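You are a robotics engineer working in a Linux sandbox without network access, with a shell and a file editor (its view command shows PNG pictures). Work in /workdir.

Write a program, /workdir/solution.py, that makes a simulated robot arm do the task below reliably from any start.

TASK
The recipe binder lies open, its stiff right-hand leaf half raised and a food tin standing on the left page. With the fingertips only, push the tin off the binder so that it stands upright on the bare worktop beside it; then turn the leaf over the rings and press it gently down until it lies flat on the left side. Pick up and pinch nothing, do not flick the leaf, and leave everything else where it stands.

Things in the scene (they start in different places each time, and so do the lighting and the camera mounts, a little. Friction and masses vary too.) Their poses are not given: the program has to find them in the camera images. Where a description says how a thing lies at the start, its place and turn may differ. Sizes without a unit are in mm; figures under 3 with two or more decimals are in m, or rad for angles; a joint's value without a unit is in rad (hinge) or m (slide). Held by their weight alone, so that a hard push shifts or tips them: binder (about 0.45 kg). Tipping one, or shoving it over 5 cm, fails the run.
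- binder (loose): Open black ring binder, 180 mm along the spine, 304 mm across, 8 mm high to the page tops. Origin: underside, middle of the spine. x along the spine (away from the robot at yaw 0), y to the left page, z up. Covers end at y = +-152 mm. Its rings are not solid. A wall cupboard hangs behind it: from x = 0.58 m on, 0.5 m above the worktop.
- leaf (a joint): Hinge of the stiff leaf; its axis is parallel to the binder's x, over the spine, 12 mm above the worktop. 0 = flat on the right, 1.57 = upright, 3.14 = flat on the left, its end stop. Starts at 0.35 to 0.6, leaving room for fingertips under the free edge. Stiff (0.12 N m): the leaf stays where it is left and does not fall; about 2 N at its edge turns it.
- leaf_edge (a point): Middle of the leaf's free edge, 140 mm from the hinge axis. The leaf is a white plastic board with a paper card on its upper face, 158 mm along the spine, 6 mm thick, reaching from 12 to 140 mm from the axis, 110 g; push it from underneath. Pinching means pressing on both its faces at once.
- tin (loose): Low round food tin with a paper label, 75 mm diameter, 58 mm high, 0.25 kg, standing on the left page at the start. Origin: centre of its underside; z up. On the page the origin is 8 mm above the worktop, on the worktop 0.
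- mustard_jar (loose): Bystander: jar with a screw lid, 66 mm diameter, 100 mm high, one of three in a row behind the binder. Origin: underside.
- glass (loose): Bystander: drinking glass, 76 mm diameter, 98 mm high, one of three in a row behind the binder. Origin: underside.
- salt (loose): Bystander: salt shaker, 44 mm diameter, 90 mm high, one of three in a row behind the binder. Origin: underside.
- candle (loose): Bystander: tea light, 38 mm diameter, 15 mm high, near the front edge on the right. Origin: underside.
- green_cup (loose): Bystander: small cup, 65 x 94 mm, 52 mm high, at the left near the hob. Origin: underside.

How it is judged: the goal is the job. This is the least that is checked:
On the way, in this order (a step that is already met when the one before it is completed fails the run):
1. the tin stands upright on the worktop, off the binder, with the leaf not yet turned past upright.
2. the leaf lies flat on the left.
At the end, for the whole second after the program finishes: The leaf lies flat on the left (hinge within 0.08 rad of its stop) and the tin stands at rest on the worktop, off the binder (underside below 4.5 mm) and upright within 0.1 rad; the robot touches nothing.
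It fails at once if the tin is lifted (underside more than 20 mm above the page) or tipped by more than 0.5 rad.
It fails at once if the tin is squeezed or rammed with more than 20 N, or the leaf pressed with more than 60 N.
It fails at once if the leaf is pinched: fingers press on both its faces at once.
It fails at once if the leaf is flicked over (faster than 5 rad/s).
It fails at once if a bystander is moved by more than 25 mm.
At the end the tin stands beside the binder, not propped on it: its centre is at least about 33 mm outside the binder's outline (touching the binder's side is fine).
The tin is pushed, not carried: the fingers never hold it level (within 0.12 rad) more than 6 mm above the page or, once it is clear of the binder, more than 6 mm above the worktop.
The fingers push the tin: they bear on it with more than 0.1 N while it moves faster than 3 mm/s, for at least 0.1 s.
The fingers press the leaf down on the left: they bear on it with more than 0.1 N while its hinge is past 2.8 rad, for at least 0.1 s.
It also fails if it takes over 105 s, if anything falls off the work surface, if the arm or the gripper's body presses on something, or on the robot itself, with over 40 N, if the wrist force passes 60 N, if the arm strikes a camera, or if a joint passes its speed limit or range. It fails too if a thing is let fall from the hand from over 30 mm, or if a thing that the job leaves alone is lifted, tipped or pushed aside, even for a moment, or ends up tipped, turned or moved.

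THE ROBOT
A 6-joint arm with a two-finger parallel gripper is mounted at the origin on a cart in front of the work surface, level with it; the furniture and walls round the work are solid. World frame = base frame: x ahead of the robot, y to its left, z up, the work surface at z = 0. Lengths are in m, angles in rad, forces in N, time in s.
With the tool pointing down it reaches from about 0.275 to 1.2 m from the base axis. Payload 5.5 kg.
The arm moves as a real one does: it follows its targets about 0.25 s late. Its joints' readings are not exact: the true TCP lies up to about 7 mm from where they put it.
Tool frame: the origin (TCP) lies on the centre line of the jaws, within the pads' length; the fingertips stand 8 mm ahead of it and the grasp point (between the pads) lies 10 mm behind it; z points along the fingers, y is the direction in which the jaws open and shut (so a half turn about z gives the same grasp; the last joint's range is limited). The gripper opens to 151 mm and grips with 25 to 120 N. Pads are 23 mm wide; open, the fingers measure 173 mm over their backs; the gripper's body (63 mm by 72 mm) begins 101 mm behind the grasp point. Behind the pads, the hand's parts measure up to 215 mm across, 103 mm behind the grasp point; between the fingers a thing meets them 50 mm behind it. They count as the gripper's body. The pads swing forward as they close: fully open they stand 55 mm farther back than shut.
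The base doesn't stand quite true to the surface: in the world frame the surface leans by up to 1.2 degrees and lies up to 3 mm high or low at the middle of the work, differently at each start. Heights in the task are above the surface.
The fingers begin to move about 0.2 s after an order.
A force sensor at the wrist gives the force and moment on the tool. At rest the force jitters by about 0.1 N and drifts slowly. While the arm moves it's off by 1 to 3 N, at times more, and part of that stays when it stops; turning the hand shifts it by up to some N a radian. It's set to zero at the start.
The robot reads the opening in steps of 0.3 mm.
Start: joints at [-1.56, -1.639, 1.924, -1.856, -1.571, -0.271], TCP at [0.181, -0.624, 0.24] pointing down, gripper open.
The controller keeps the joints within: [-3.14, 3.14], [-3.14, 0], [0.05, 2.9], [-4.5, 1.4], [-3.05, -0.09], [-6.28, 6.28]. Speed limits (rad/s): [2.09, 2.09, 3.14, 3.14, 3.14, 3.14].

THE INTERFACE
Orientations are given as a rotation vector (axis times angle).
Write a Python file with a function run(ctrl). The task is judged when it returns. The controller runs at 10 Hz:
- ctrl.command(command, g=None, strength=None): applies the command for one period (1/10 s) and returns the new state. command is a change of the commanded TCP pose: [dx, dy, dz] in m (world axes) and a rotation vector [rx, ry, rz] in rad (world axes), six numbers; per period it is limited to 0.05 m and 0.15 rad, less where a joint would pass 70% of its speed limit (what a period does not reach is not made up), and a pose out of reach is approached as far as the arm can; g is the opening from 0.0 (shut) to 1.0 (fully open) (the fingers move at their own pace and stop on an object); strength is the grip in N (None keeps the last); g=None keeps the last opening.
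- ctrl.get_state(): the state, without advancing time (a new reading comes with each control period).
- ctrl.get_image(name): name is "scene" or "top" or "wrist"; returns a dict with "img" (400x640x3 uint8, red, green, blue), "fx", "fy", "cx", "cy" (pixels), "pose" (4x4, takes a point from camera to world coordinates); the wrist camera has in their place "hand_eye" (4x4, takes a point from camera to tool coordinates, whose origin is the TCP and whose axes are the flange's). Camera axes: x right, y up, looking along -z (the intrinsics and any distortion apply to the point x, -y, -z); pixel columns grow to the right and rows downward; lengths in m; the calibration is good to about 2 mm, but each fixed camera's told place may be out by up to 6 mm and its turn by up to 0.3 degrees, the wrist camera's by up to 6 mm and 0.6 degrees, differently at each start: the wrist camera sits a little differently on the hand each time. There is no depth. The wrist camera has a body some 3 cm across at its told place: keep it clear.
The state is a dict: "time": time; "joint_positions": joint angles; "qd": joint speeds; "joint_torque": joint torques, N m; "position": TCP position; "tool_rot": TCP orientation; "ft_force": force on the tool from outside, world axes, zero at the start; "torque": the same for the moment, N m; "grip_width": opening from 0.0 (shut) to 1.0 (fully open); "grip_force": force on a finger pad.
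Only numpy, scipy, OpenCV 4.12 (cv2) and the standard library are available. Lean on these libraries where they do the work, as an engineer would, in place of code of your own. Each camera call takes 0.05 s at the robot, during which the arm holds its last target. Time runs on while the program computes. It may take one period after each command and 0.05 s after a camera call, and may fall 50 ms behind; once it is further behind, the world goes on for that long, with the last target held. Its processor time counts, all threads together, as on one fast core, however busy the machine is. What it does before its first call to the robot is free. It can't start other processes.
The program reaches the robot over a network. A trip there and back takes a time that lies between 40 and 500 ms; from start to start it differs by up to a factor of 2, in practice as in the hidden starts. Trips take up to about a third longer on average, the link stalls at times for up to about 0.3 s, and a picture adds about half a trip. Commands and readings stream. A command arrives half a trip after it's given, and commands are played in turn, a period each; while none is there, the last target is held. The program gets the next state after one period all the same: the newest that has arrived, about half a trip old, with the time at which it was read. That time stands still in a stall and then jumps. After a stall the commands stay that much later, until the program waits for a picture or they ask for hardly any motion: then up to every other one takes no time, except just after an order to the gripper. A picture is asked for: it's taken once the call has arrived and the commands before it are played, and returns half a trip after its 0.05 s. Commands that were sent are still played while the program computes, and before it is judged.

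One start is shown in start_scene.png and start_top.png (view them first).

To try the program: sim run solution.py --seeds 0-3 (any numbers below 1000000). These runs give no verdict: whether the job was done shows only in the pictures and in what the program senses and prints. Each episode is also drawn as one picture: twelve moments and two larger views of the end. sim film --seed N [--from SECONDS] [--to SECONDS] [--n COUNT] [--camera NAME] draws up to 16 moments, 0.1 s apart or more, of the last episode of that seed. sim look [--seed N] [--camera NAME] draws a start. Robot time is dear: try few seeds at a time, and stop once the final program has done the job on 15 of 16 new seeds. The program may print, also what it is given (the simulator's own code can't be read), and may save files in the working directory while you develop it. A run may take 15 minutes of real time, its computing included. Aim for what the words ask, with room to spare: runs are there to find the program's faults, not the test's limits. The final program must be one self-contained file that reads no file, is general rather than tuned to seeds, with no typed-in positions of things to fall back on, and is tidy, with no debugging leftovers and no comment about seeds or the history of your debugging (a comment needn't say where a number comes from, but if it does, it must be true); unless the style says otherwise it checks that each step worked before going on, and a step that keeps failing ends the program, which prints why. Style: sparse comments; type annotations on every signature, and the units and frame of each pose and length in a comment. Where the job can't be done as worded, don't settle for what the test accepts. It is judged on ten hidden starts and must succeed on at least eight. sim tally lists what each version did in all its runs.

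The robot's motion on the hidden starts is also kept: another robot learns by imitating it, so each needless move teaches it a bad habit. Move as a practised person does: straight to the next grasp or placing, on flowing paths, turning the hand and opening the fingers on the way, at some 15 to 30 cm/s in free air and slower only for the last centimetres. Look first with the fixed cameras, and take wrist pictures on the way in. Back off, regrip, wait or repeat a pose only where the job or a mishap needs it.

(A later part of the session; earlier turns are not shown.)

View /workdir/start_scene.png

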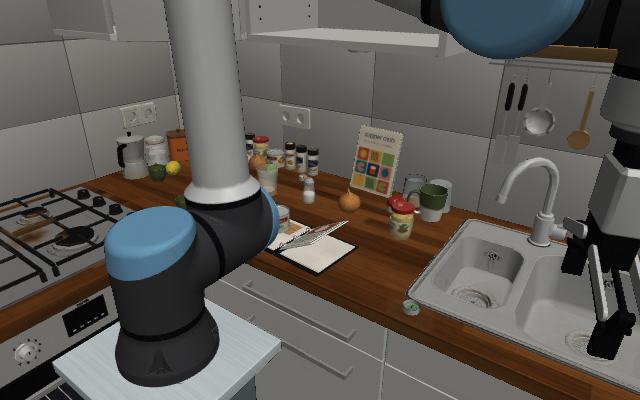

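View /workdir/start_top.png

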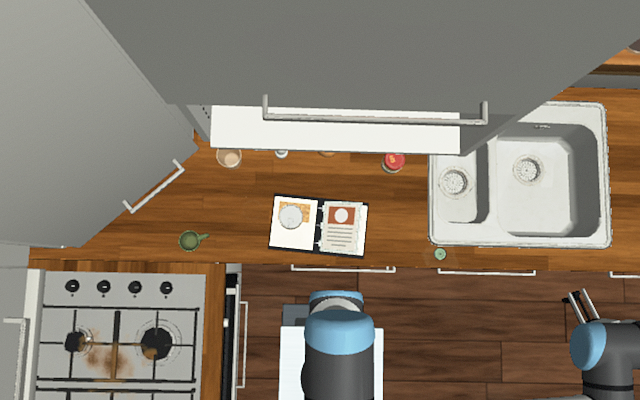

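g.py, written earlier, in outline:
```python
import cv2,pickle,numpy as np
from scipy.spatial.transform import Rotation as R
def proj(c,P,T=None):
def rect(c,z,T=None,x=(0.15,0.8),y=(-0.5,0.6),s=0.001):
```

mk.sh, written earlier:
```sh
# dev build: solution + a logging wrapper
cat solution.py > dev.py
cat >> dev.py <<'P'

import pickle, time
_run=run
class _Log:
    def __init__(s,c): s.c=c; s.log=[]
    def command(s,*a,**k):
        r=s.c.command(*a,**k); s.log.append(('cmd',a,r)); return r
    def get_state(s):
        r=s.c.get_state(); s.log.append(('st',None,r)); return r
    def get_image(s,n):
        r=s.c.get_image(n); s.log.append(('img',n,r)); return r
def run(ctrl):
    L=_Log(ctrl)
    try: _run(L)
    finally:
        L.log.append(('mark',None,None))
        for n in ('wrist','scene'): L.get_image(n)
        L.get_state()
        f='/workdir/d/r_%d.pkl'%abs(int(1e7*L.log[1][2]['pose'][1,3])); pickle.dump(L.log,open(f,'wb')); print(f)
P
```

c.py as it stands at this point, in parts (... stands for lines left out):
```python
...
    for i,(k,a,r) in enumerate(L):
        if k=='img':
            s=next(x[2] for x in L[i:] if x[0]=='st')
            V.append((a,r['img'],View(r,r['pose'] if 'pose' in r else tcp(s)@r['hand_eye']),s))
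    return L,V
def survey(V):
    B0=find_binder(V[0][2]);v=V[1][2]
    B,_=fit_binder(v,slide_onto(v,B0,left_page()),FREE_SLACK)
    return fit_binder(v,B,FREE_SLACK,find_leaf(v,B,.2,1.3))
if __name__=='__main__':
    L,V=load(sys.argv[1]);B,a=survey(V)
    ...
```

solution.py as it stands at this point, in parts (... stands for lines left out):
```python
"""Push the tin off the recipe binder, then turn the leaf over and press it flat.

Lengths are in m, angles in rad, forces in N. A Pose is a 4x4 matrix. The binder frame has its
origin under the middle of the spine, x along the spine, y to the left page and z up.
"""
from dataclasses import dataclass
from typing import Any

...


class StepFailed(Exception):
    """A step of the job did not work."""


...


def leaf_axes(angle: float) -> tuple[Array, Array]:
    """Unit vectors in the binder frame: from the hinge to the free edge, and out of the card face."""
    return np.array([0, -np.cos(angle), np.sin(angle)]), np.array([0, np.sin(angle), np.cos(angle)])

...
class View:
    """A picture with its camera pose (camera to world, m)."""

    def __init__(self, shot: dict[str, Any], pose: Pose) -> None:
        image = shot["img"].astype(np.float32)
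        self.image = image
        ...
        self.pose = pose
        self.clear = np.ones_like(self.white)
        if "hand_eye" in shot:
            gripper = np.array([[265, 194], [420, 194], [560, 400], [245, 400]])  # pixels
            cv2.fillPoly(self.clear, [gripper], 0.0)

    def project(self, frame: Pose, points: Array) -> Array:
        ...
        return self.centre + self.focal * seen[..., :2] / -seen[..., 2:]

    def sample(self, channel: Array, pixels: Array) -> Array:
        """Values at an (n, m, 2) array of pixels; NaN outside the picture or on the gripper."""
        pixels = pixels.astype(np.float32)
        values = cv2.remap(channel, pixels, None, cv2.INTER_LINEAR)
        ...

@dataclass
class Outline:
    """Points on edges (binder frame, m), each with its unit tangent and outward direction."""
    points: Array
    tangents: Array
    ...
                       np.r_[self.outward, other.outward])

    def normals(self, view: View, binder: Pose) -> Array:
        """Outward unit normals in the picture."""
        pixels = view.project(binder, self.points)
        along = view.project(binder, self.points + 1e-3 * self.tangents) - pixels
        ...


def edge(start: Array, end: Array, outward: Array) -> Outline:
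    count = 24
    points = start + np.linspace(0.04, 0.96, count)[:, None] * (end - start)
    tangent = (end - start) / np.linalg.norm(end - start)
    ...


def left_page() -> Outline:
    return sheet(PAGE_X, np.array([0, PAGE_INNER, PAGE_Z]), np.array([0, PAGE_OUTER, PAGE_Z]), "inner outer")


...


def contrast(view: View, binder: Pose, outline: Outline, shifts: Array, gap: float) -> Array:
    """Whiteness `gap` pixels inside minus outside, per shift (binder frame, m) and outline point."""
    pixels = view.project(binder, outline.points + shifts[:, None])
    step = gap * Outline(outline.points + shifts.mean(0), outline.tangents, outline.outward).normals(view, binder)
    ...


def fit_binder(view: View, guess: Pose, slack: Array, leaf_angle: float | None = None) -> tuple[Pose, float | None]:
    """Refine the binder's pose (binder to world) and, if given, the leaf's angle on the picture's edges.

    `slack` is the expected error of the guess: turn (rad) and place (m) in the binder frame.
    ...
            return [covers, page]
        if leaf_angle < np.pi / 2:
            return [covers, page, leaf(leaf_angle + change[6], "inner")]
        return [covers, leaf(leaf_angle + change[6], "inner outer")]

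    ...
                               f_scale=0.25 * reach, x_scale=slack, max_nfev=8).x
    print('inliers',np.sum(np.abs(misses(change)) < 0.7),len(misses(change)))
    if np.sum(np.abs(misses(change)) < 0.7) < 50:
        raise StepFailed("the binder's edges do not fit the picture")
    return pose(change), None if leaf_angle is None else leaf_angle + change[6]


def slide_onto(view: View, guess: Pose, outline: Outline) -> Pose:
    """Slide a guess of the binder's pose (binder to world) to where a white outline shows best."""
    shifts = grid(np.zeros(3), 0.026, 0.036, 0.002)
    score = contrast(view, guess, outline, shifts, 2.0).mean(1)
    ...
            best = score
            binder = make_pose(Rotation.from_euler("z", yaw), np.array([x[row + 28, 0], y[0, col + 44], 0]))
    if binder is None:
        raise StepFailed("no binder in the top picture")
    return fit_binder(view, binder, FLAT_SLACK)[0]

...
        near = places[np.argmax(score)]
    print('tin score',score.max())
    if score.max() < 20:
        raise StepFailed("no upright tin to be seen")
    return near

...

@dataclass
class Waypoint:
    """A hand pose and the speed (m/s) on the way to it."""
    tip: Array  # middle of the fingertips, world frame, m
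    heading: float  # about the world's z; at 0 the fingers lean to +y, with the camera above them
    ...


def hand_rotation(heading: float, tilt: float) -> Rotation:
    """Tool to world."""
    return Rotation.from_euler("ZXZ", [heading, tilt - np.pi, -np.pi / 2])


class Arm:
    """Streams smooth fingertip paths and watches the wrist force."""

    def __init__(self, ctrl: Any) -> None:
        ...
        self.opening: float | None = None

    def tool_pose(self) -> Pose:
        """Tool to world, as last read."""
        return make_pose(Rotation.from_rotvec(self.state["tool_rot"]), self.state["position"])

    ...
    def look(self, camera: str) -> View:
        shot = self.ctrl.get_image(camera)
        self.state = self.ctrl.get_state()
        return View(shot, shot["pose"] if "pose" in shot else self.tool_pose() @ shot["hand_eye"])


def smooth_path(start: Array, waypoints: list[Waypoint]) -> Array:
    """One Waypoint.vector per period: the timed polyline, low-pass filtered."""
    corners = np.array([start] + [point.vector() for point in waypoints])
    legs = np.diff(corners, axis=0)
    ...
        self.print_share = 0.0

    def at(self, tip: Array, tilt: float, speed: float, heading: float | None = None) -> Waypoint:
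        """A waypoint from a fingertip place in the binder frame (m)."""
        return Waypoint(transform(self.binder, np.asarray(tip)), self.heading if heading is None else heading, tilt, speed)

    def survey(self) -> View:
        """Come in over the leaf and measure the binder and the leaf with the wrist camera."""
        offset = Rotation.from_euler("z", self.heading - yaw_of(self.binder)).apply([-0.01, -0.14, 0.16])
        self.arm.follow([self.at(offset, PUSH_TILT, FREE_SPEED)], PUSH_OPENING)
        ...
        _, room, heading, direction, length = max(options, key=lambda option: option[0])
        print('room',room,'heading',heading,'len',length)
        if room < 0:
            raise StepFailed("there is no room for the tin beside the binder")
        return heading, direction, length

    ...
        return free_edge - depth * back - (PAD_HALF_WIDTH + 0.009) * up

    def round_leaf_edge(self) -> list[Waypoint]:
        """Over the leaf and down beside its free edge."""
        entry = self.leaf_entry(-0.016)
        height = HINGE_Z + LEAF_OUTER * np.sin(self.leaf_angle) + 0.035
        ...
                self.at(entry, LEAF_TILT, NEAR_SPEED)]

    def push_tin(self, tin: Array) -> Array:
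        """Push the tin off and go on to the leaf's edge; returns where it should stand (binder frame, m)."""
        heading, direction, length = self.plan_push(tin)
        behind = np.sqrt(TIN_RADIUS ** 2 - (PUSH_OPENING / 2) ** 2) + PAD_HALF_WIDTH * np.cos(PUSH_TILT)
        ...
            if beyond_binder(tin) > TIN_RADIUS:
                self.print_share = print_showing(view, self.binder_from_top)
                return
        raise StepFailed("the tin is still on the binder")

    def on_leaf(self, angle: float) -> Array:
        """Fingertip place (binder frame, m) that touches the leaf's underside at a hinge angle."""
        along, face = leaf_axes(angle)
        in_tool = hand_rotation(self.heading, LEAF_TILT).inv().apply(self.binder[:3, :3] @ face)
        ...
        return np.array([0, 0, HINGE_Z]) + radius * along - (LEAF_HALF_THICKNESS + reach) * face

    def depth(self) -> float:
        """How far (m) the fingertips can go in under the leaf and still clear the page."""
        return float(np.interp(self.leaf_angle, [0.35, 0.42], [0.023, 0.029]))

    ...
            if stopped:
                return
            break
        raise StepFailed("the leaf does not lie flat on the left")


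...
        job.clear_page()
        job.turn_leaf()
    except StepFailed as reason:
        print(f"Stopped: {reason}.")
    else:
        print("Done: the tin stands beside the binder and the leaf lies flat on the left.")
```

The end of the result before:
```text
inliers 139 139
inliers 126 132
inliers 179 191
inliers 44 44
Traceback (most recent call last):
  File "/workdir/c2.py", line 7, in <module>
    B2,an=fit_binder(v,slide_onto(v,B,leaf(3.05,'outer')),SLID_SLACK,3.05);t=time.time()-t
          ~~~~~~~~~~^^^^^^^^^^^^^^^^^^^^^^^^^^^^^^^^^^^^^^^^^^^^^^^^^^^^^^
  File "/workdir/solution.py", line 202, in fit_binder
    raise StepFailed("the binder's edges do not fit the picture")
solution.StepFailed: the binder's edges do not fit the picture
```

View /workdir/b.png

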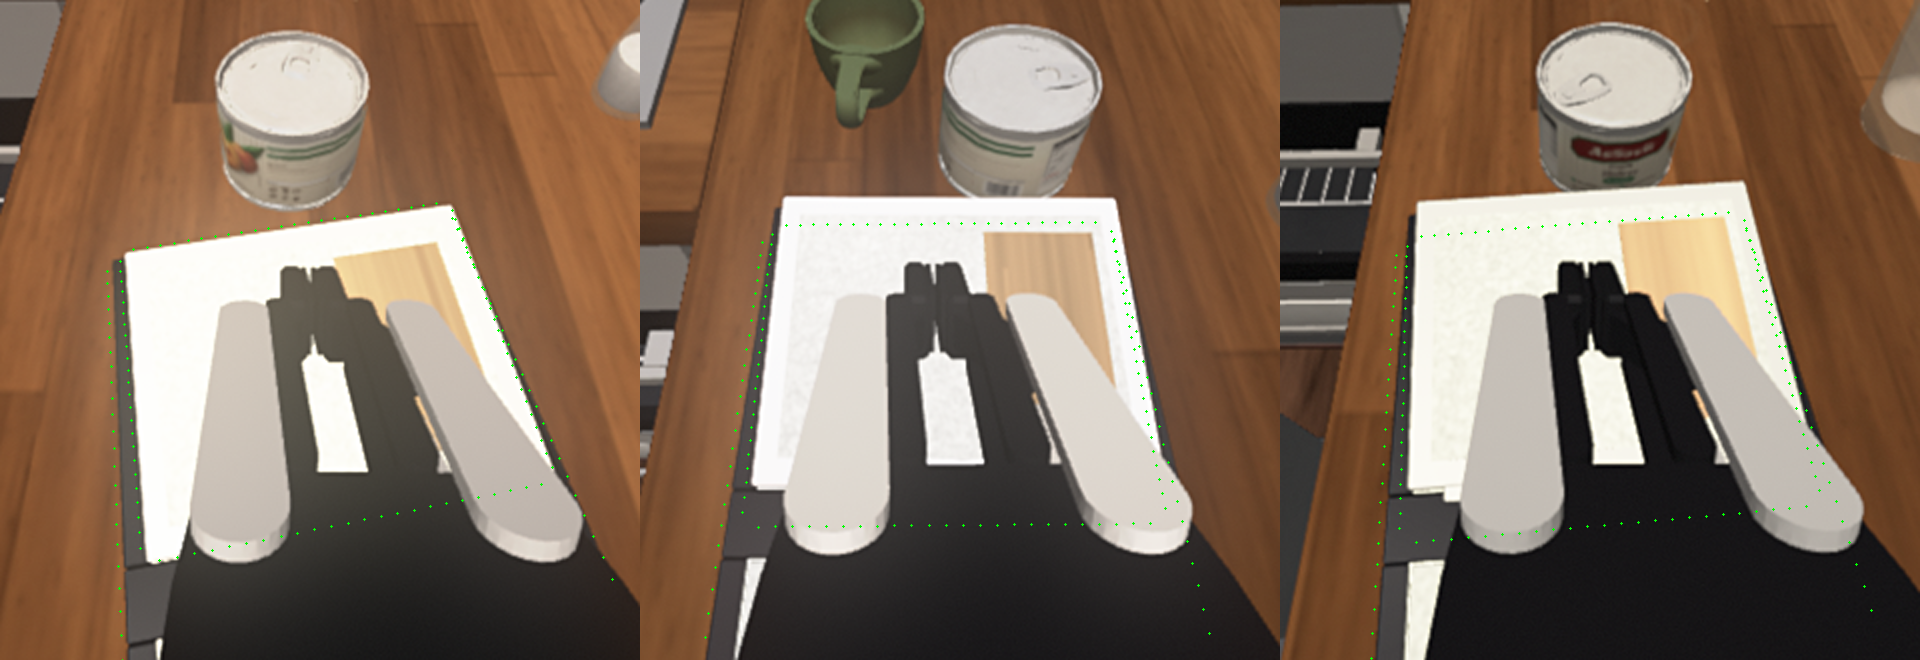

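```bash
cd /workdir; python3 - <<'E'
s=open('solution.py').read()
s=s.replace("def __init__(self, shot: dict[str, Any], pose: Pose) -> None:","def __init__(self, shot: dict[str, Any], pose: Pose, opening: float) -> None:")
s=s.replace('''            gripper = np.array([[265, 194], [420, 194], [560, 400], [245, 400]])  # pixels
''','''            spread = int(100 * opening)
            gripper = np.array([[322 - spread, 194], [366 + spread, 194], [400 + spread, 212], [484, 318], [535, 400],
                                [262, 400], [280, 318], [293 - spread, 212]])  # pixels
''')
s=s.replace('''        return View(shot, shot["pose"] if "pose" in shot else self.tool_pose() @ shot["hand_eye"])''','''        pose = shot["pose"] if "pose" in shot else self.tool_pose() @ shot["hand_eye"]
        return View(shot, pose, self.state["grip_width"])''')
s=s.replace("count = 24","count = 32")
open('solution.py','w').write(s)
E
sed -i "s/@r\['hand_eye'\])/@r['hand_eye'],s['grip_width'])/" c.py;python3 -W ignore c2.py
```

View /workdir/b.png

```text
inliers 185 185
inliers 167 173
inliers 238 249
inliers 118 119
d/r_1156083.pkl slide [ 1.32 -0.02 -2.14 -0.07 -0.16 -0.28] r 96 ang 3.051 gap 8.72 true 7.74  prior 8.98  height 11.25 t 0.07
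inliers 178 178
inliers 185 186
inliers 260 262
inliers 118 121
d/r_637849.pkl slide [ 1.98 13.    0.79 -0.04  0.01 -0.84] r 82 ang 3.027 gap 9.47 true 8.29  prior 8.86  height 8.13 t 0.08
inliers 179 179
inliers 165 171
inliers 246 259
inliers 125 128
d/r_904074.pkl slide [ 2.25 16.98 -0.15 -0.34 -0.06 -0.91] r 78 ang 3.018 gap 9.73 true 8.84  prior 8.99  height 9.60 t 0.09
```

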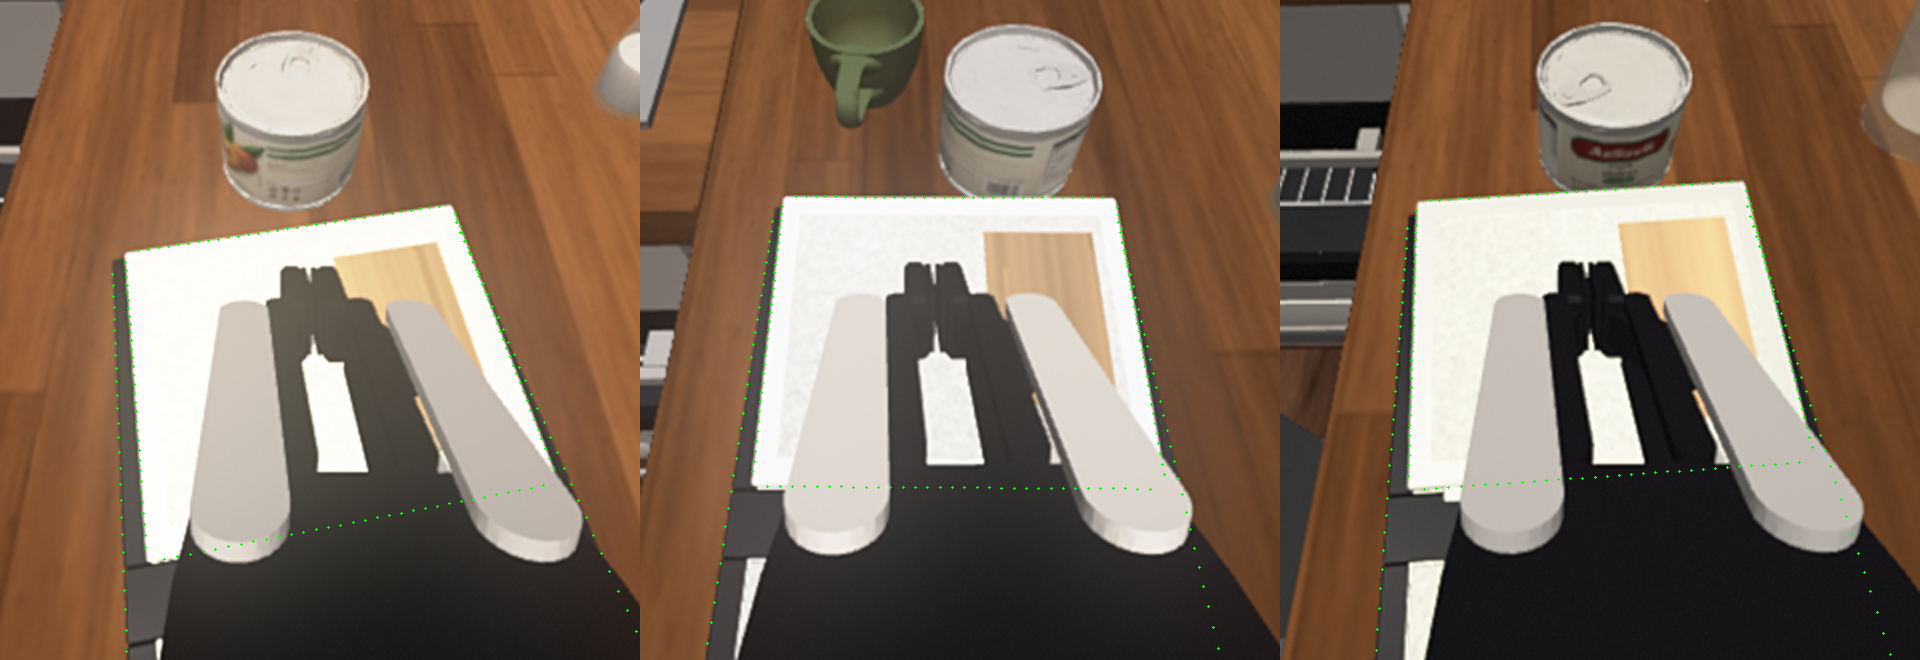

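```bash
cd /workdir; cat > solution.py <<'E'
"""Push the tin off the recipe binder, then turn the leaf over and press it flat.

Lengths are in m, angles in rad, forces in N. A Pose is a 4x4 matrix. The world frame is the robot's
base frame. The binder frame has its origin under the middle of the spine, x along the spine,
y towards the left page and z up.
"""
from dataclasses import dataclass
from typing import Any

import cv2
import numpy as np
from scipy.optimize import least_squares
from scipy.spatial import cKDTree
from scipy.spatial.transform import Rotation

Array = np.ndarray
Pose = np.ndarray

# Sizes in the binder frame, m.
COVER_X, COVER_Y, COVER_Z = 0.090, 0.152, 0.004
PAGE_X, PAGE_INNER, PAGE_OUTER, PAGE_Z = 0.079, 0.012, 0.150, 0.008
LEAF_X, LEAF_INNER, LEAF_OUTER, LEAF_HALF_THICKNESS = 0.079, 0.012, 0.140, 0.003
HINGE = np.array([0, 0, 0.012])
TIN_RADIUS, TIN_HEIGHT = 0.0375, 0.058


class StepFailed(Exception):
    """A step of the job did not work."""


def make_pose(rotation: Rotation, position: Array) -> Pose:
    pose = np.eye(4)
    pose[:3, :3], pose[:3, 3] = rotation.as_matrix(), position
    return pose


def transform(pose: Pose, points: Array) -> Array:
    return points @ pose[:3, :3].T + pose[:3, 3]


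def yaw_of(pose: Pose) -> float:
    return float(np.arctan2(pose[1, 0], pose[0, 0]))


def leaf_axes(angle: float) -> tuple[Array, Array]:
    """Unit vectors in the binder frame: from the hinge to the free edge, and out of the card face."""
    return np.array([0, -np.cos(angle), np.sin(angle)]), np.array([0, np.sin(angle), np.cos(angle)])


def beyond_binder(points: Array) -> Array:
    """Distance (m) by which points in the binder frame lie outside the covers' outline."""
    return np.linalg.norm((np.abs(points[..., :2]) - [COVER_X, COVER_Y]).clip(0), axis=-1)


# ---------------------------------------------------------------- vision

# Expected errors of a guess of the binder's pose: turn (rad) and place (m), binder frame.
FLAT_SLACK = np.array([1e-4, 1e-4, 0.05, 0.01, 0.01, 1e-4])
FREE_SLACK = np.array([0.008, 0.008, 0.05, 0.01, 0.01, 0.01])
SLID_SLACK = np.array([0.003, 0.003, 0.05, 0.01, 0.01, 0.003])


class View:
    """A picture with its camera pose (camera to world, m); `opening` is the gripper's, from 0 to 1."""

    def __init__(self, shot: dict[str, Any], pose: Pose, opening: float) -> None:
        self.image = shot["img"].astype(np.float32)
        self.white = np.ascontiguousarray(self.image[..., 2])
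        self.not_wood = self.image[..., 2] - self.image[..., 0]
        self.focal = np.array([shot["fx"], -shot["fy"]])
        self.centre = np.array([shot["cx"], shot["cy"]])
        self.pose = pose
        self.clear = np.ones_like(self.white)
        if "hand_eye" in shot:
            spread = int(100 * opening)
            gripper = np.array([[322 - spread, 194], [366 + spread, 194], [400 + spread, 212], [484, 318],
                                [535, 400], [262, 400], [280, 318], [293 - spread, 212]])  # pixels
            cv2.fillPoly(self.clear, [gripper], 0.0)

    def project(self, frame: Pose, points: Array) -> Array:
        """Pixels of points (m) given in `frame` (frame to world)."""
        seen = transform(np.linalg.inv(self.pose) @ frame, points)
        return self.centre + self.focal * seen[..., :2] / -seen[..., 2:]

    def sample(self, channel: Array, pixels: Array) -> Array:
        """Values at an (n, m, 2) array of pixels; NaN outside the picture or on the gripper."""
        pixels = pixels.astype(np.float32)
        values = cv2.remap(channel, pixels, None, cv2.INTER_LINEAR)
        return np.where(cv2.remap(self.clear, pixels, None, cv2.INTER_LINEAR) > 0.99, values, np.nan)


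@dataclass
class Outline:
    """Points on edges (binder frame, m), each with its unit tangent and outward direction."""
    points: Array
    tangents: Array
    outward: Array

    def __add__(self, other: "Outline") -> "Outline":
        return Outline(np.r_[self.points, other.points], np.r_[self.tangents, other.tangents],
                       np.r_[self.outward, other.outward])

    def normals(self, view: View, binder: Pose) -> Array:
        """Outward unit normals in the picture."""
        pixels = view.project(binder, self.points)
        along = view.project(binder, self.points + 1e-3 * self.tangents) - pixels
        out = view.project(binder, self.points + 1e-3 * self.outward) - pixels
        normals = along[:, ::-1] * [1, -1] / np.linalg.norm(along, axis=1, keepdims=True)
        return normals * np.sign(np.sum(normals * out, axis=1, keepdims=True))


def edge(start: Array, end: Array, outward: Array) -> Outline:
    count = 32
    points = start + np.linspace(0.04, 0.96, count)[:, None] * (end - start)
    tangent = (end - start) / np.linalg.norm(end - start)
    return Outline(points, np.tile(tangent, (count, 1)), np.tile(outward, (count, 1)))


def sheet(half_x: float, inner: Array, outer: Array, ends: str = "") -> Outline:
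    """Two sides of a rectangle between mid-edge points (binder frame, m), plus the named ends."""
    x = np.array([1.0, 0, 0])
    side, out = half_x * x, (outer - inner) / np.linalg.norm(outer - inner)
    outline = edge(inner + side, outer + side, x) + edge(inner - side, outer - side, -x)
    if "inner" in ends:
        outline += edge(inner - side, inner + side, -out)
    if "outer" in ends:
        outline += edge(outer - side, outer + side, out)
    return outline


def leaf(angle: float, ends: str = "") -> Outline:
    """The leaf's face that looks up at this hinge angle."""
    along, face = leaf_axes(angle)
    root = HINGE + LEAF_HALF_THICKNESS * np.sign(face[2]) * face
    return sheet(LEAF_X, root + LEAF_INNER * along, root + LEAF_OUTER * along, ends)


def tin_rim(z: float, first: float, last: float, count: int) -> Outline:
    """An arc of the tin's wall, `z` (m) above the centre of its underside."""
    turn = np.linspace(first, last, count, endpoint=False)
    out = np.c_[np.cos(turn), np.sin(turn), np.zeros(count)]
    return Outline(TIN_RADIUS * out + [0, 0, z], np.cross([0, 0, 1], out), out)


LEFT_PAGE = sheet(PAGE_X, np.array([0, PAGE_INNER, PAGE_Z]), np.array([0, PAGE_OUTER, PAGE_Z]), "inner outer")
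COVERS = sheet(COVER_X, np.array([0, -0.06, COVER_Z]), np.array([0, COVER_Y, COVER_Z]))


def grid(centre: Array, half_x: float, half_y: float, step: float) -> Array:
    x, y = np.meshgrid(np.arange(-half_x, half_x + 1e-9, step), np.arange(-half_y, half_y + 1e-9, step))
    return centre + np.c_[x.ravel(), y.ravel(), np.zeros(x.size)]


def contrast(view: View, binder: Pose, outline: Outline, shifts: Array, gap: float) -> Array:
    """Whiteness `gap` pixels inside minus outside, per shift (binder frame, m) and outline point."""
    pixels = view.project(binder, outline.points + shifts[:, None])
    step = gap * outline.normals(view, binder @ make_pose(Rotation.identity(), shifts.mean(0)))
    return np.nan_to_num(view.sample(view.white, pixels - step) - view.sample(view.white, pixels + step))


def slide_onto(view: View, guess: Pose, outline: Outline) -> Pose:
    """Slide a guess of the binder's pose (binder to world) to where a white outline shows best."""
    shifts = grid(np.zeros(3), 0.026, 0.036, 0.002)
    score = contrast(view, guess, outline, shifts, 2.0).mean(1)
    return guess @ make_pose(Rotation.identity(), shifts[np.argmax(score)])


def match_edges(view: View, channel: Array, binder: Pose, outline: Outline,
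                reach: float) -> tuple[Array, Array, Array]:
    """The strongest outward drop within `reach` pixels of each point: found, normal, place along it."""
    normals = outline.normals(view, binder)
    pixels = view.project(binder, outline.points)
    steps = np.arange(-reach - 2, reach + 2.01, 0.25)
    profile = view.sample(channel, pixels[:, None] + steps[:, None] * normals[:, None])
    drop = np.nan_to_num(profile[:, :-4] - profile[:, 4:]).clip(0)
    middle = steps[2:-2]
    peak = middle[np.argmax(drop * (np.abs(middle) <= reach), axis=1)]
    weight = drop ** 2 * (np.abs(middle - peak[:, None]) <= 1.5)
    found = (weight.max(1) > 15 ** 2) & np.isfinite(profile).all(1)
    return found, normals, np.sum(pixels * normals, axis=1) + weight @ middle / (weight.sum(1) + 1e-9)


def fit_binder(view: View, guess: Pose, slack: Array, leaf_angle: float = 0.0) -> tuple[Pose, float]:
    """Refine the binder's pose (binder to world) and, if given, the leaf's angle on the picture's edges."""
    def pose(change: Array) -> Pose:
        return guess @ make_pose(Rotation.from_rotvec(change[:3]), change[3:6])

    def white_parts(change: Array) -> Outline:
        if leaf_angle > np.pi / 2:
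            return leaf(leaf_angle + change[6], "inner outer")
        return LEFT_PAGE + leaf(leaf_angle + change[6], "inner") if leaf_angle else LEFT_PAGE

    def match(change: Array, reach: float) -> list[Array]:
        binder = pose(change)
        white = match_edges(view, view.white, binder, white_parts(change), reach)
        seen, outward, at = match_edges(view, view.not_wood, binder, COVERS, reach)
        uncovered = view.sample(view.white, (view.project(binder, COVERS.points) - 2.5 * outward)[None])[0] < 120
        return [np.concatenate(pair) for pair in zip(white, (seen & uncovered, outward, at))]

    def misses(change: Array) -> Array:
        pixels = view.project(pose(change), np.r_[white_parts(change).points, COVERS.points])
        return (np.sum(pixels * normals, axis=1) - places)[found]

    spread, fitted = np.r_[slack, 0.1], np.zeros(7)
    for search in (5.0, 2.5, 1.5):
        found, normals, places = match(fitted, search)
        fitted = least_squares(lambda change: np.r_[misses(change), 0.4 * change / spread], fitted,
                               loss="cauchy", f_scale=0.25 * search, x_scale=spread, max_nfev=8).x
    if np.sum(np.abs(misses(fitted)) < 0.7) < 65:
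        raise StepFailed("the binder's edges do not fit the picture")
    return pose(fitted), leaf_angle + fitted[6]


def find_binder(view: View) -> Pose:
    """Binder to world, from a template search for its two white pages in the top picture."""
    cell, rows, columns = 0.004, 28, 44
    x, y = np.meshgrid(np.arange(0.2, 0.8, cell), np.arange(-0.5, 0.5, cell), indexing="ij")  # world, m
    plan = np.nan_to_num(view.sample(view.white, view.project(np.eye(4), np.dstack([x, y, np.full_like(x, PAGE_Z)]))))
    u, v = cell * np.mgrid[-rows:rows + 1, -columns:columns + 1]
    best, binder = 0.5, None
    for yaw in np.arange(-0.48, 0.49, 0.04):
        along, across = np.abs(u * np.cos(yaw) + v * np.sin(yaw)), np.abs(v * np.cos(yaw) - u * np.sin(yaw))
        pages = ((along < PAGE_X) & (across > PAGE_INNER) & (across < PAGE_OUTER)).astype(np.float32)
        _, score, _, (column, row) = cv2.minMaxLoc(cv2.matchTemplate(plan, pages, cv2.TM_CCOEFF_NORMED))
        if score > best:
            best = score
            binder = make_pose(Rotation.from_euler("z", yaw), np.array([x[row + rows, 0], y[0, column + columns], 0]))
    if binder is None:
        raise StepFailed("no binder in the top picture")
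    return fit_binder(view, binder, FLAT_SLACK)[0]


def find_leaf(view: View, binder: Pose) -> float:
    """The hinge angle at which the leaf, raised on the right, shows best."""
    angles = np.arange(0.2, 1.3, 0.03)
    scores = [contrast(view, binder, leaf(angle), np.zeros((1, 3)), 1.0).mean() for angle in angles]
    if max(scores) < 15:
        raise StepFailed("the leaf is not to be seen on the right")
    return float(angles[np.argmax(scores)])


def find_tin(view: View, binder: Pose, near: Array, half_x: float, half_y: float) -> Array:
    """Centre of the upright tin's underside (binder frame, m), searched for in a box round `near`."""
    eye = transform(np.linalg.inv(binder), view.pose[:3, 3])
    facing = np.arctan2(eye[1] - near[1], eye[0] - near[0])
    outline = tin_rim(TIN_HEIGHT, 0, 2 * np.pi, 48) + tin_rim(0.0, facing - 1.3, facing + 1.3, 20)
    for box, gap in (((half_x, half_y, 0.002), 1.2), ((0.003, 0.003, 0.0005), 0.8)):
        places = grid(near, *box)
        score = np.abs(contrast(view, binder, outline, places, gap)).clip(0, 50).mean(1)
        near = places[np.argmax(score)]
    if score.max() < 25:
        raise StepFailed("no upright tin to be seen")
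    return near


def find_obstacles(view: View, binder: Pose) -> Array:
    """Points (world frame, m) on the outlines of the things round the binder's left half."""
    points = grid(np.array([0, 0.175, 0.025]), 0.3, 0.225, 0.003)  # binder frame, m
    smooth = cv2.GaussianBlur(view.image, (0, 0), 0.8) + 1
    # Wood grain and glare change the hue only gradually.
    hue_step = cv2.morphologyEx(smooth[..., 1:] / smooth[..., :1], cv2.MORPH_GRADIENT, np.ones((3, 3)))
    sharp = view.sample(np.linalg.norm(hue_step, axis=2), view.project(binder, points)[None])[0] > 0.13
    return transform(binder, points[sharp & (beyond_binder(points) > 0.018)])


# ---------------------------------------------------------------- motion

PERIOD = 0.1  # s
FINGERTIPS = np.array([0, 0, 0.007])  # tool frame, m, with the jaws nearly shut
PAD_HALF_WIDTH, FINGER_THICKNESS, FULL_OPENING = 0.0115, 0.011, 0.151  # m
FREE_SPEED, NEAR_SPEED, CONTACT_SPEED = 0.25, 0.12, 0.07  # m/s
TURN_RATE = 1.1  # rad/s
FORCE_LIMIT = 15.0  # N


@dataclass
class Waypoint:
    """A hand pose and the speed (m/s) on the way to it."""
    tip: Array  # middle of the fingertips, world frame, m
    heading: float  # about the world's z; at 0 the fingers point towards +y, with the camera above them
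    tilt: float  # of the fingers, from straight down
    speed: float

    def vector(self) -> Array:
        return np.r_[self.tip, self.heading, self.tilt]


def hand_rotation(heading: float, tilt: float) -> Rotation:
    """Tool to world."""
    return Rotation.from_euler("ZXZ", [heading, tilt - np.pi, -np.pi / 2])


def smooth_path(start: Array, waypoints: list[Waypoint]) -> Array:
    """One Waypoint.vector per period: the timed polyline, low-pass filtered."""
    corners = np.array([start] + [point.vector() for point in waypoints])
    legs = np.diff(corners, axis=0)
    durations = np.maximum(np.linalg.norm(legs[:, :3], axis=1) / [point.speed for point in waypoints],
                           np.linalg.norm(legs[:, 3:], axis=1) / TURN_RATE)
    times = np.r_[0, np.cumsum(durations)]
    kernel = np.array([1, 2, 3, 2, 1]) / 9
    ticks = PERIOD * np.arange(2 - len(kernel), np.ceil(times[-1] / PERIOD) + len(kernel))
    return np.column_stack([np.convolve(np.interp(ticks, times, column), kernel, "valid") for column in corners.T])


class Arm:
    """Streams smooth fingertip paths and watches the wrist force."""

    def __init__(self, ctrl: Any) -> None:
        self.ctrl = ctrl
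        self.state = ctrl.get_state()
        self.grip: float | None = None
        tool = self.tool_pose()
        heading, tilt = np.arctan2(-tool[0, 0], tool[1, 0]), np.arccos(np.clip(-tool[2, 2], -1, 1))
        self.target = Waypoint(transform(tool, FINGERTIPS), heading, tilt, 0.0).vector()

    def tool_pose(self) -> Pose:
        """Tool to world, as last read."""
        return make_pose(Rotation.from_rotvec(self.state["tool_rot"]), self.state["position"])

    def step(self, target: Array) -> None:
        """One period towards a Waypoint.vector."""
        old, new = hand_rotation(*self.target[3:]), hand_rotation(*target[3:])
        shift = target[:3] - new.apply(FINGERTIPS) - self.target[:3] + old.apply(FINGERTIPS)
        self.state = self.ctrl.command(np.r_[shift, (new * old.inv()).as_rotvec()], self.grip)
        self.target = target

    def hold(self, periods: int) -> None:
        for _ in range(periods):
            self.step(self.target)

    def follow(self, waypoints: list[Waypoint], opening: float | None = None, guarded: bool = True) -> None:
        """Move through the waypoints; once under way, the fingers go to `opening` (m)."""
        path = smooth_path(self.target, waypoints)
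        for index, target in enumerate(path):
            if opening is not None and np.linalg.norm(target[:3] - path[0, :3]) > 0.04:
                self.grip = opening / FULL_OPENING
            self.step(target)
            force = np.linalg.norm(self.state["ft_force"])
            if guarded and force > FORCE_LIMIT:
                for earlier in path[index::-1][1:13]:
                    self.step(earlier)
                raise StepFailed(f"the hand met {force:.0f} N on its way")

    def look(self, camera: str) -> View:
        shot = self.ctrl.get_image(camera)
        self.state = self.ctrl.get_state()
        pose = shot["pose"] if "pose" in shot else self.tool_pose() @ shot["hand_eye"]
        return View(shot, pose, self.state["grip_width"])


# ---------------------------------------------------------------- the job

PUSH_TILT, LEAF_TILT = np.radians(30), np.radians(50)
PUSH_OPENING, LEAF_OPENING = 0.036, 0.002  # m; parted fingertips keep the round tin centred
TIN_GAP, TIN_ROOM = 0.018, 0.03  # m, wanted between the tin and the binder, and other things
NEARLY_FLAT = np.pi - 0.09  # hinge angle at which the swing ends and the press begins
EARLY_TOUCH = 0.001  # m by which the leaf comes to rest sooner than its outline suggests
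CREEP_SPEED = 0.0008  # m/s; the stop is stiff, about 15 N per mm
PRESS_FORCE = 2.0  # N
ATTEMPTS = 3


class Job:
    def __init__(self, ctrl: Any) -> None:
        self.arm = Arm(ctrl)
        top = self.arm.look("top")
        # Binder to world twice: as the top camera has it, and as the hand does (set by the wrist camera).
        self.binder_from_top = self.binder = find_binder(top)
        self.obstacles = find_obstacles(top, self.binder)
        # A positive heading would lean the wrist back towards the cupboard and the tap.
        self.heading = min(yaw_of(self.binder), 0.0)
        self.leaf_angle = 0.0

    def at(self, tip: Array | list[float], tilt: float, speed: float, heading: float | None = None) -> Waypoint:
        """A waypoint from a fingertip place in the binder frame (m)."""
        place = transform(self.binder, np.asarray(tip))
        return Waypoint(place, self.heading if heading is None else heading, tilt, speed)

    def survey(self, via: list[Waypoint]) -> View:
        """Come in over the leaf and measure the binder and the leaf with the wrist camera."""
        place = Rotation.from_euler("z", self.heading - yaw_of(self.binder)).apply([-0.01, -0.14, 0.16])
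        self.arm.follow(via + [self.at(place, PUSH_TILT, FREE_SPEED)], PUSH_OPENING)
        self.arm.hold(2)
        view = self.arm.look("wrist")
        binder, _ = fit_binder(view, slide_onto(view, self.binder, LEFT_PAGE), FREE_SLACK)
        self.binder, self.leaf_angle = fit_binder(view, binder, FREE_SLACK, find_leaf(view, binder))
        return view

    def look_from_top(self) -> View:
        """Take a top picture and carry any shift of the binder over to the hand's estimate."""
        view = self.arm.look("top")
        seen, _ = fit_binder(view, slide_onto(view, self.binder_from_top, LEFT_PAGE), FLAT_SLACK)
        self.binder = self.binder @ np.linalg.inv(self.binder_from_top) @ seen
        self.binder_from_top = seen
        return view

    def plan_push(self, tin: Array) -> tuple[float, Array, float]:
        """World heading, direction (binder frame) and length (m) of the straightest push with room."""
        nearby = cKDTree(transform(np.linalg.inv(self.binder_from_top), self.obstacles)[:, :2])
        near_corners = np.array([[-COVER_X, -COVER_Y, 0], [-COVER_X, COVER_Y, 0]])  # binder frame, m
        front = transform(self.binder, near_corners)[:, 0].min()  # world x that the worktop surely reaches
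        lengths = np.arange(0, 0.3, 0.002)
        options = []
        for heading in np.arange(-1.0, 0.16, 0.025):
            turn = heading - yaw_of(self.binder)
            direction = np.array([-np.sin(turn), np.cos(turn), 0])
            track = tin + lengths[:, None] * direction
            end = np.argmax(beyond_binder(track) >= TIN_RADIUS + TIN_GAP)
            room = min(nearby.query(track[:end + 1, :2])[0].min() - TIN_RADIUS,
                       transform(self.binder, track[end])[0] - front - TIN_RADIUS / 2)
            merit = min(room, TIN_ROOM) - 0.015 * abs(heading - self.heading)
            options.append((merit, room, heading, direction, lengths[end]))
        _, room, heading, direction, length = max(options, key=lambda option: option[0])
        if room < 0:
            raise StepFailed("there is no room for the tin beside the binder")
        return heading, direction, length

    def push_tin(self, tin: Array) -> Array:
        """Push the tin off and go on to the leaf's edge; returns where it should stand (binder frame, m)."""
        heading, direction, length = self.plan_push(tin)
        behind = np.sqrt(TIN_RADIUS ** 2 - (PUSH_OPENING / 2) ** 2) + PAD_HALF_WIDTH * np.cos(PUSH_TILT)
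        touch = np.r_[tin[:2], PAGE_Z + 0.011 + PAD_HALF_WIDTH * np.sin(PUSH_TILT)] - behind * direction

        def point(ahead: float, up: float, speed: float) -> Waypoint:
            return self.at(touch + ahead * direction + [0, 0, up], PUSH_TILT, speed, heading)

        self.arm.follow([point(-0.024, 0.04, 0.2), point(-0.012, 0.002, NEAR_SPEED), point(0.005, 0, 0.05),
                         point(length, 0, CONTACT_SPEED), point(length + 0.002, 0, 0.01)], PUSH_OPENING)
        self.arm.follow([point(length - 0.04, 0.02, 0.15)] + self.round_leaf_edge(), LEAF_OPENING)
        return np.r_[tin[:2], 0] + length * direction

    def clear_page(self) -> None:
        view = self.survey([])
        tin = find_tin(view, self.binder, np.array([0, (PAGE_INNER + PAGE_OUTER) / 2, PAGE_Z]), 0.07, 0.06)
        for attempt in range(ATTEMPTS):
            if attempt:
                self.arm.follow(self.round_leaf_edge()[1::-1], PUSH_OPENING)
            goal = self.push_tin(tin)
            view = self.look_from_top()
            tin = find_tin(view, self.binder_from_top, (goal + tin) / 2 * [1, 1, 0], 0.09, 0.11)
            if beyond_binder(tin) > TIN_RADIUS:
                return
        raise StepFailed("the tin is still on the binder")

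    def scoop_depth(self) -> float:
        """How far (m) the fingertips can go in under the leaf and still clear the page."""
        return float(np.interp(self.leaf_angle, [0.35, 0.42], [0.023, 0.029]))

    def under_edge(self, depth: float) -> Array:
        """Fingertip place (binder frame, m) just below the leaf's free edge and `depth` (m) in under it."""
        along, face = leaf_axes(self.leaf_angle)
        free_edge = HINGE + LEAF_OUTER * along - LEAF_HALF_THICKNESS * face
        back, up = leaf_axes(max(self.leaf_angle, np.pi / 2 - LEAF_TILT))
        return free_edge - depth * back - (PAD_HALF_WIDTH + 0.009) * up

    def round_leaf_edge(self) -> list[Waypoint]:
        """Over the leaf and down beside its free edge."""
        beside = self.under_edge(-0.016)
        height = HINGE[2] + LEAF_OUTER * np.sin(self.leaf_angle) + 0.035
        return [self.at([0, beside[1] + 0.04, height], LEAF_TILT, FREE_SPEED),
                self.at([0, beside[1] - 0.008, height - 0.012], LEAF_TILT, 0.18),
                self.at(beside, LEAF_TILT, NEAR_SPEED)]

    def on_leaf(self, angle: float) -> Array:
        """Fingertip place (binder frame, m) that touches the leaf's underside at a hinge angle."""
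        along, face = leaf_axes(angle)
        in_tool = hand_rotation(self.heading, LEAF_TILT).inv().apply(self.binder[:3, :3] @ face)
        reach = np.abs(in_tool[:2]) @ [PAD_HALF_WIDTH, FINGER_THICKNESS + LEAF_OPENING / 2]
        # The pads drag the binder least if they slide outwards until nearly upright, and inwards after that.
        radius = np.interp(angle, [self.leaf_angle, 1.4, 1.8, 2.3, np.pi],
                           [LEAF_OUTER - self.scoop_depth() + 0.002, 0.130, 0.118, 0.114, 0.120])
        radius += PAD_HALF_WIDTH * np.cos(min(angle + LEAF_TILT, np.pi))
        return HINGE + radius * along - (LEAF_HALF_THICKNESS + reach) * face

    def swing_leaf(self) -> None:
        depth = self.scoop_depth()
        scoop = [self.at(self.under_edge(depth - 0.003), LEAF_TILT, CONTACT_SPEED),
                 self.at(self.under_edge(depth), LEAF_TILT, 0.012)]
        angles = np.linspace(self.leaf_angle, NEARLY_FLAT, 50)
        speeds = np.interp(angles, [0.4, 0.8, 1.2, 1.5, 2.0, 2.6, np.pi], [0.07, 0.1, 0.07, 0.07, 0.14, 0.15, 0.04])
        self.arm.follow(scoop + [self.at(self.on_leaf(angle), LEAF_TILT, speed) for angle, speed in zip(angles, speeds)])

    def stop_heights(self) -> tuple[float, float]:
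        """Highest and lowest fingertip z (world frame, m) at which the leaf can meet its stop."""
        view, tool = self.arm.look("wrist"), self.arm.tool_pose()
        try:
            binder, angle = fit_binder(view, slide_onto(view, self.binder, leaf(NEARLY_FLAT, "outer")),
                                       SLID_SLACK, NEARLY_FLAT)
        except StepFailed:
            return self.arm.target[2], transform(self.binder, self.on_leaf(np.pi))[2] - 0.004
        radius = transform(np.linalg.inv(binder) @ tool, FINGERTIPS - [PAD_HALF_WIDTH, 0, 0])[1]
        height = transform(tool, FINGERTIPS)[2] - radius * np.tan(np.pi - angle) + EARLY_TOUCH
        return min(height + 0.0006, self.arm.target[2]), height - 0.003

    def press_leaf(self) -> bool:
        """Lower the fingertips until they feel the leaf meet its stop."""
        self.arm.hold(2)
        highest, lowest = self.stop_heights()
        unloaded = self.arm.state["ft_force"][2]
        self.arm.follow([Waypoint(np.r_[self.arm.target[:2], highest], self.heading, LEAF_TILT, 0.03)])
        while self.arm.state["ft_force"][2] - unloaded < PRESS_FORCE:
            if self.arm.target[2] < lowest:
                return False
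            self.arm.step(self.arm.target - [0, 0, CREEP_SPEED * PERIOD, 0, 0])
        return True

    def turn_leaf(self) -> None:
        for attempt in range(ATTEMPTS):
            if attempt:
                self.survey([self.at([0, 0.02, 0.19], PUSH_TILT, FREE_SPEED)])
                self.arm.follow(self.round_leaf_edge()[1:], LEAF_OPENING)
            self.swing_leaf()
            pressed = self.press_leaf()
            flat = self.on_leaf(np.pi)
            self.arm.follow([self.at(flat + [0, 0, 0.015], LEAF_TILT, NEAR_SPEED),
                             self.at(flat + [0, -0.04, 0.07], LEAF_TILT, 0.2)], guarded=False)
            if pressed:
                self.arm.hold(2)
                return
        raise StepFailed("the leaf does not lie flat on the left")


def run(ctrl: Any) -> None:
    try:
        job = Job(ctrl)
        job.clear_page()
        job.turn_leaf()
    except StepFailed as reason:
        print(f"Stopped: {reason}.")
    else:
        print("Done: the tin stands beside the binder and the leaf lies flat on the left.")
E
sed -i 's/left_page()/LEFT_PAGE/g; s/cover()/COVERS/g; s/find_leaf(v,B,.2,1.3)/find_leaf(v,B)/' c.py c2.py
cat > an.py <<'E'
# offline analysis of logged runs
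from c import *
from g import fk
import glob,os
o=[]
for f in sys.argv[1:]:
    L,V=load(f);Bt=find_binder(V[0][2]);B,a=survey(V)
    lf=max(contrast(V[1][2], B, leaf(x), np.zeros((1, 3)), 1.0).mean() for x in np.arange(.2,1.3,.03))
    tin=find_tin(V[1][2],B,np.array([0,.081,.008]),.07,.06)
    j=Job.__new__(Job);j.binder=B;j.binder_from_top=Bt;j.obstacles=find_obstacles(V[0][2],Bt);j.heading=min(yaw_of(Bt),0)
    h,d,l=j.plan_push(tin);goal=tin+d*l;t2=find_tin(V[2][2],Bt,goal*[1,1,0],.05,.05)
    room=np.linalg.norm(j.obstacles[:,:2]-transform(Bt,t2)[:2],axis=1).min()-TIN_RADIUS
    _,im,v,s=V[3]
    B2,an=fit_binder(v,slide_onto(v,B,leaf(3.05,'outer')),SLID_SLACK,3.05)
    D=transform(tcp(s),np.array([-PAD_HALF_WIDTH,0,.007]));Db=transform(np.linalg.inv(B2),D);gap=Db[1]*np.tan(np.pi-an)-.001
    ii=[i for i,x in enumerate(L) if x[0]=='img']
    zs=np.array([(r['position'][2],r['grip_force']) for k,_,r in L[ii[3]:] if k=='cmd']);k=np.argmax(zs[:,1]>.9)
    true=s['position'][2]-(zs[k,0]+2*(zs[k,1]-.3)/15e3)
    gf=lambda a,b:max(r['grip_force'] for k,_,r in L[ii[a]:ii[b]] if k=='cmd')*2
    cl=1
    for k,_,r in L:
        if k=='cmd':
            T=fk(r['joint_positions'],True)
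            for p in (T[3][:3,3],T[3][:3,3]+.02*T[2][:3,2],T[4][:3,3],T[4][:3,3]-.015*T[5][:3,2],T[3][:3,3]-.015*T[3][:3,2],T[5][:3,3]):
                cl=min(cl,np.hypot(max(.58-p[0],0),max(.5-p[2],0))-.055)
    end=[r for k,_,r in L if k=='cmd'][-1]['time']
    print(os.path.basename(f),'B',desc(B)[[0,1,2,5]],'leaf %.2f(%.0f)'%(a,lf),'tin',(tin[:2]*1e3).round(),'h %.2f'%h,'miss',((t2-goal)[:2]*1e3).round(),'out %.0f room %.0f'%(beyond_binder(t2)*1e3,room*1e3),
      '\n     slide',desc(np.linalg.inv(B)@B2)[[0,1,5]],'gap %.1f true %.1f'%(gap*1e3,true*1e3),'pad force push %.1f swing %.1f press %.1f'%(gf(1,2),gf(2,3),gf(3,4)),'cupboard %.0f T %.1f pics %d'%(cl*1e3,end,len(ii)-2))
    o.append(np.hstack([V[1][1][:300,220:480],V[-2][1][60:360,200:500]])[:,:,::-1])
while len(o)%3: o.append(o[0]*0)
cv2.imwrite('b.png',np.vstack([np.hstack(o[i:i+3]) for i in range(0,len(o),3)]))
E
python3 -W ignore an.py d/r_*; mkdir -p old; mv d/r_* old; sh mk.sh; sim run dev.py --seeds 3;  sim run dev.py --seeds 15;  sim run dev.py --seeds 20-21; python3 -W ignore an.py d/r_*
```

View /workdir/b.png

```text
r_1156083.pkl B [523.72 -79.69   2.66  10.14] leaf 0.46(110) tin [-6. 89.] h 0.00 miss [-2. -4.] out 53 room 117 
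     slide [ 1.32 -0.02 -0.28] gap 7.7 true 7.7 pad force push 3.4 swing 1.6 press 14.8 cupboard 14 T 24.4 pics 4
r_637849.pkl B [463.27 166.3    2.5   -0.56] leaf 0.46(152) tin [26. 63.] h -0.20 miss [-18.  -2.] out 53 room 20 
     slide [ 1.98 13.   -0.84] gap 8.5 true 8.3 pad force push 1.5 swing 1.5 press 15.3 cupboard 73 T 25.1 pics 4
r_904074.pkl B [463.82 -70.47  -1.67   4.6 ] leaf 0.53(153) tin [17. 90.] h 0.00 miss [-3. -4.] out 52 room 87 
     slide [ 2.25 16.98 -0.91] gap 8.7 true 8.8 pad force push 2.4 swing 1.6 press 12.9 cupboard 65 T 25.2 pics 5
seed 3: ran (20.8 s, 0.3 s of it while the program computed)
  peaks (forces smoothed over 0.04 s; joint_speed as a share of its limit): {'wrist_N': 8.5, 'joint_speed': 0.33}
  printed:
    Done: the tin stands beside the binder and the leaf lies flat on the left.
    /workdir/d/r_904074.pkl
seed 3 drawn, picture: /workdir/pics/film_10_3.png
1 run
seed 15: ran (21.98 s, 0.33 s of it while the program computed)
  peaks (forces smoothed over 0.04 s; joint_speed as a share of its limit): {'wrist_N': 12.87, 'joint_speed': 0.35}
  printed:
    Done: the tin stands beside the binder and the leaf lies flat on the left.
    /workdir/d/r_637849.pkl
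seed 15 drawn, picture: /workdir/pics/film_11_15.png
1 run
seed 20: ran (21.26 s, 0.38 s of it while the program computed)
  peaks (forces smoothed over 0.04 s; joint_speed as a share of its limit): {'wrist_N': 6.71, 'joint_speed': 0.33}
  printed:
    Done: the tin stands beside the binder and the leaf lies flat on the left.
    /workdir/d/r_1354125.pkl
seed 21: ran (20.62 s, 0.22 s of it while the program computed)
  peaks (forces smoothed over 0.04 s; joint_speed as a share of its limit): {'wrist_N': 5.78, 'joint_speed': 0.33}
  printed:
    Done: the tin stands beside the binder and the leaf lies flat on the left.
    /workdir/d/r_1120298.pkl
seed 20 drawn, picture: /workdir/pics/film_13_20.png
seed 21 drawn, picture: /workdir/pics/film_13_21.png
2 run
r_1120298.pkl B [481.01  23.77   6.97 -14.13] leaf 0.58(164) tin [ 19. 103.] h -0.25 miss [2. 4.] out 61 room 85 
     slide [ 0.28 -1.47 -0.61] gap 10.4 true 10.2 pad force push 2.5 swing 1.7 press 5.8 cupboard 86 T 18.5 pics 4
r_1354125.pkl B [465.72 -75.86   3.88   7.85] leaf 0.52(116) tin [13. 76.] h 0.00 miss [-8.  0.] out 57 room 81 
     slide [ 2.29 -1.79 -1.06] gap 9.3 true 8.8 pad force push 2.8 swing 1.6 press 6.8 cupboard 66 T 19.1 pics 4
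r_637849.pkl B [462.79 168.42   2.59  -0.11] leaf 0.46(153) tin [26. 63.] h -0.17 miss [-12.   1.] out 57 room 20 
     slide [ 2.18  0.77 -0.99] gap 10.3 true 9.1 pad force push 1.7 swing 1.6 press 12.4 cupboard 73 T 19.5 pics 4
r_904074.pkl B [463.41 -69.06  -1.61   5.04] leaf 0.53(153) tin [17. 90.] h 0.00 miss [-4. -1.] out 56 room 88 
     slide [ 2.32  6.14 -0.89] gap 10.8 true 9.9 pad force push 2.1 swing 1.6 press 8.5 cupboard 66 T 18.6 pics 4
```

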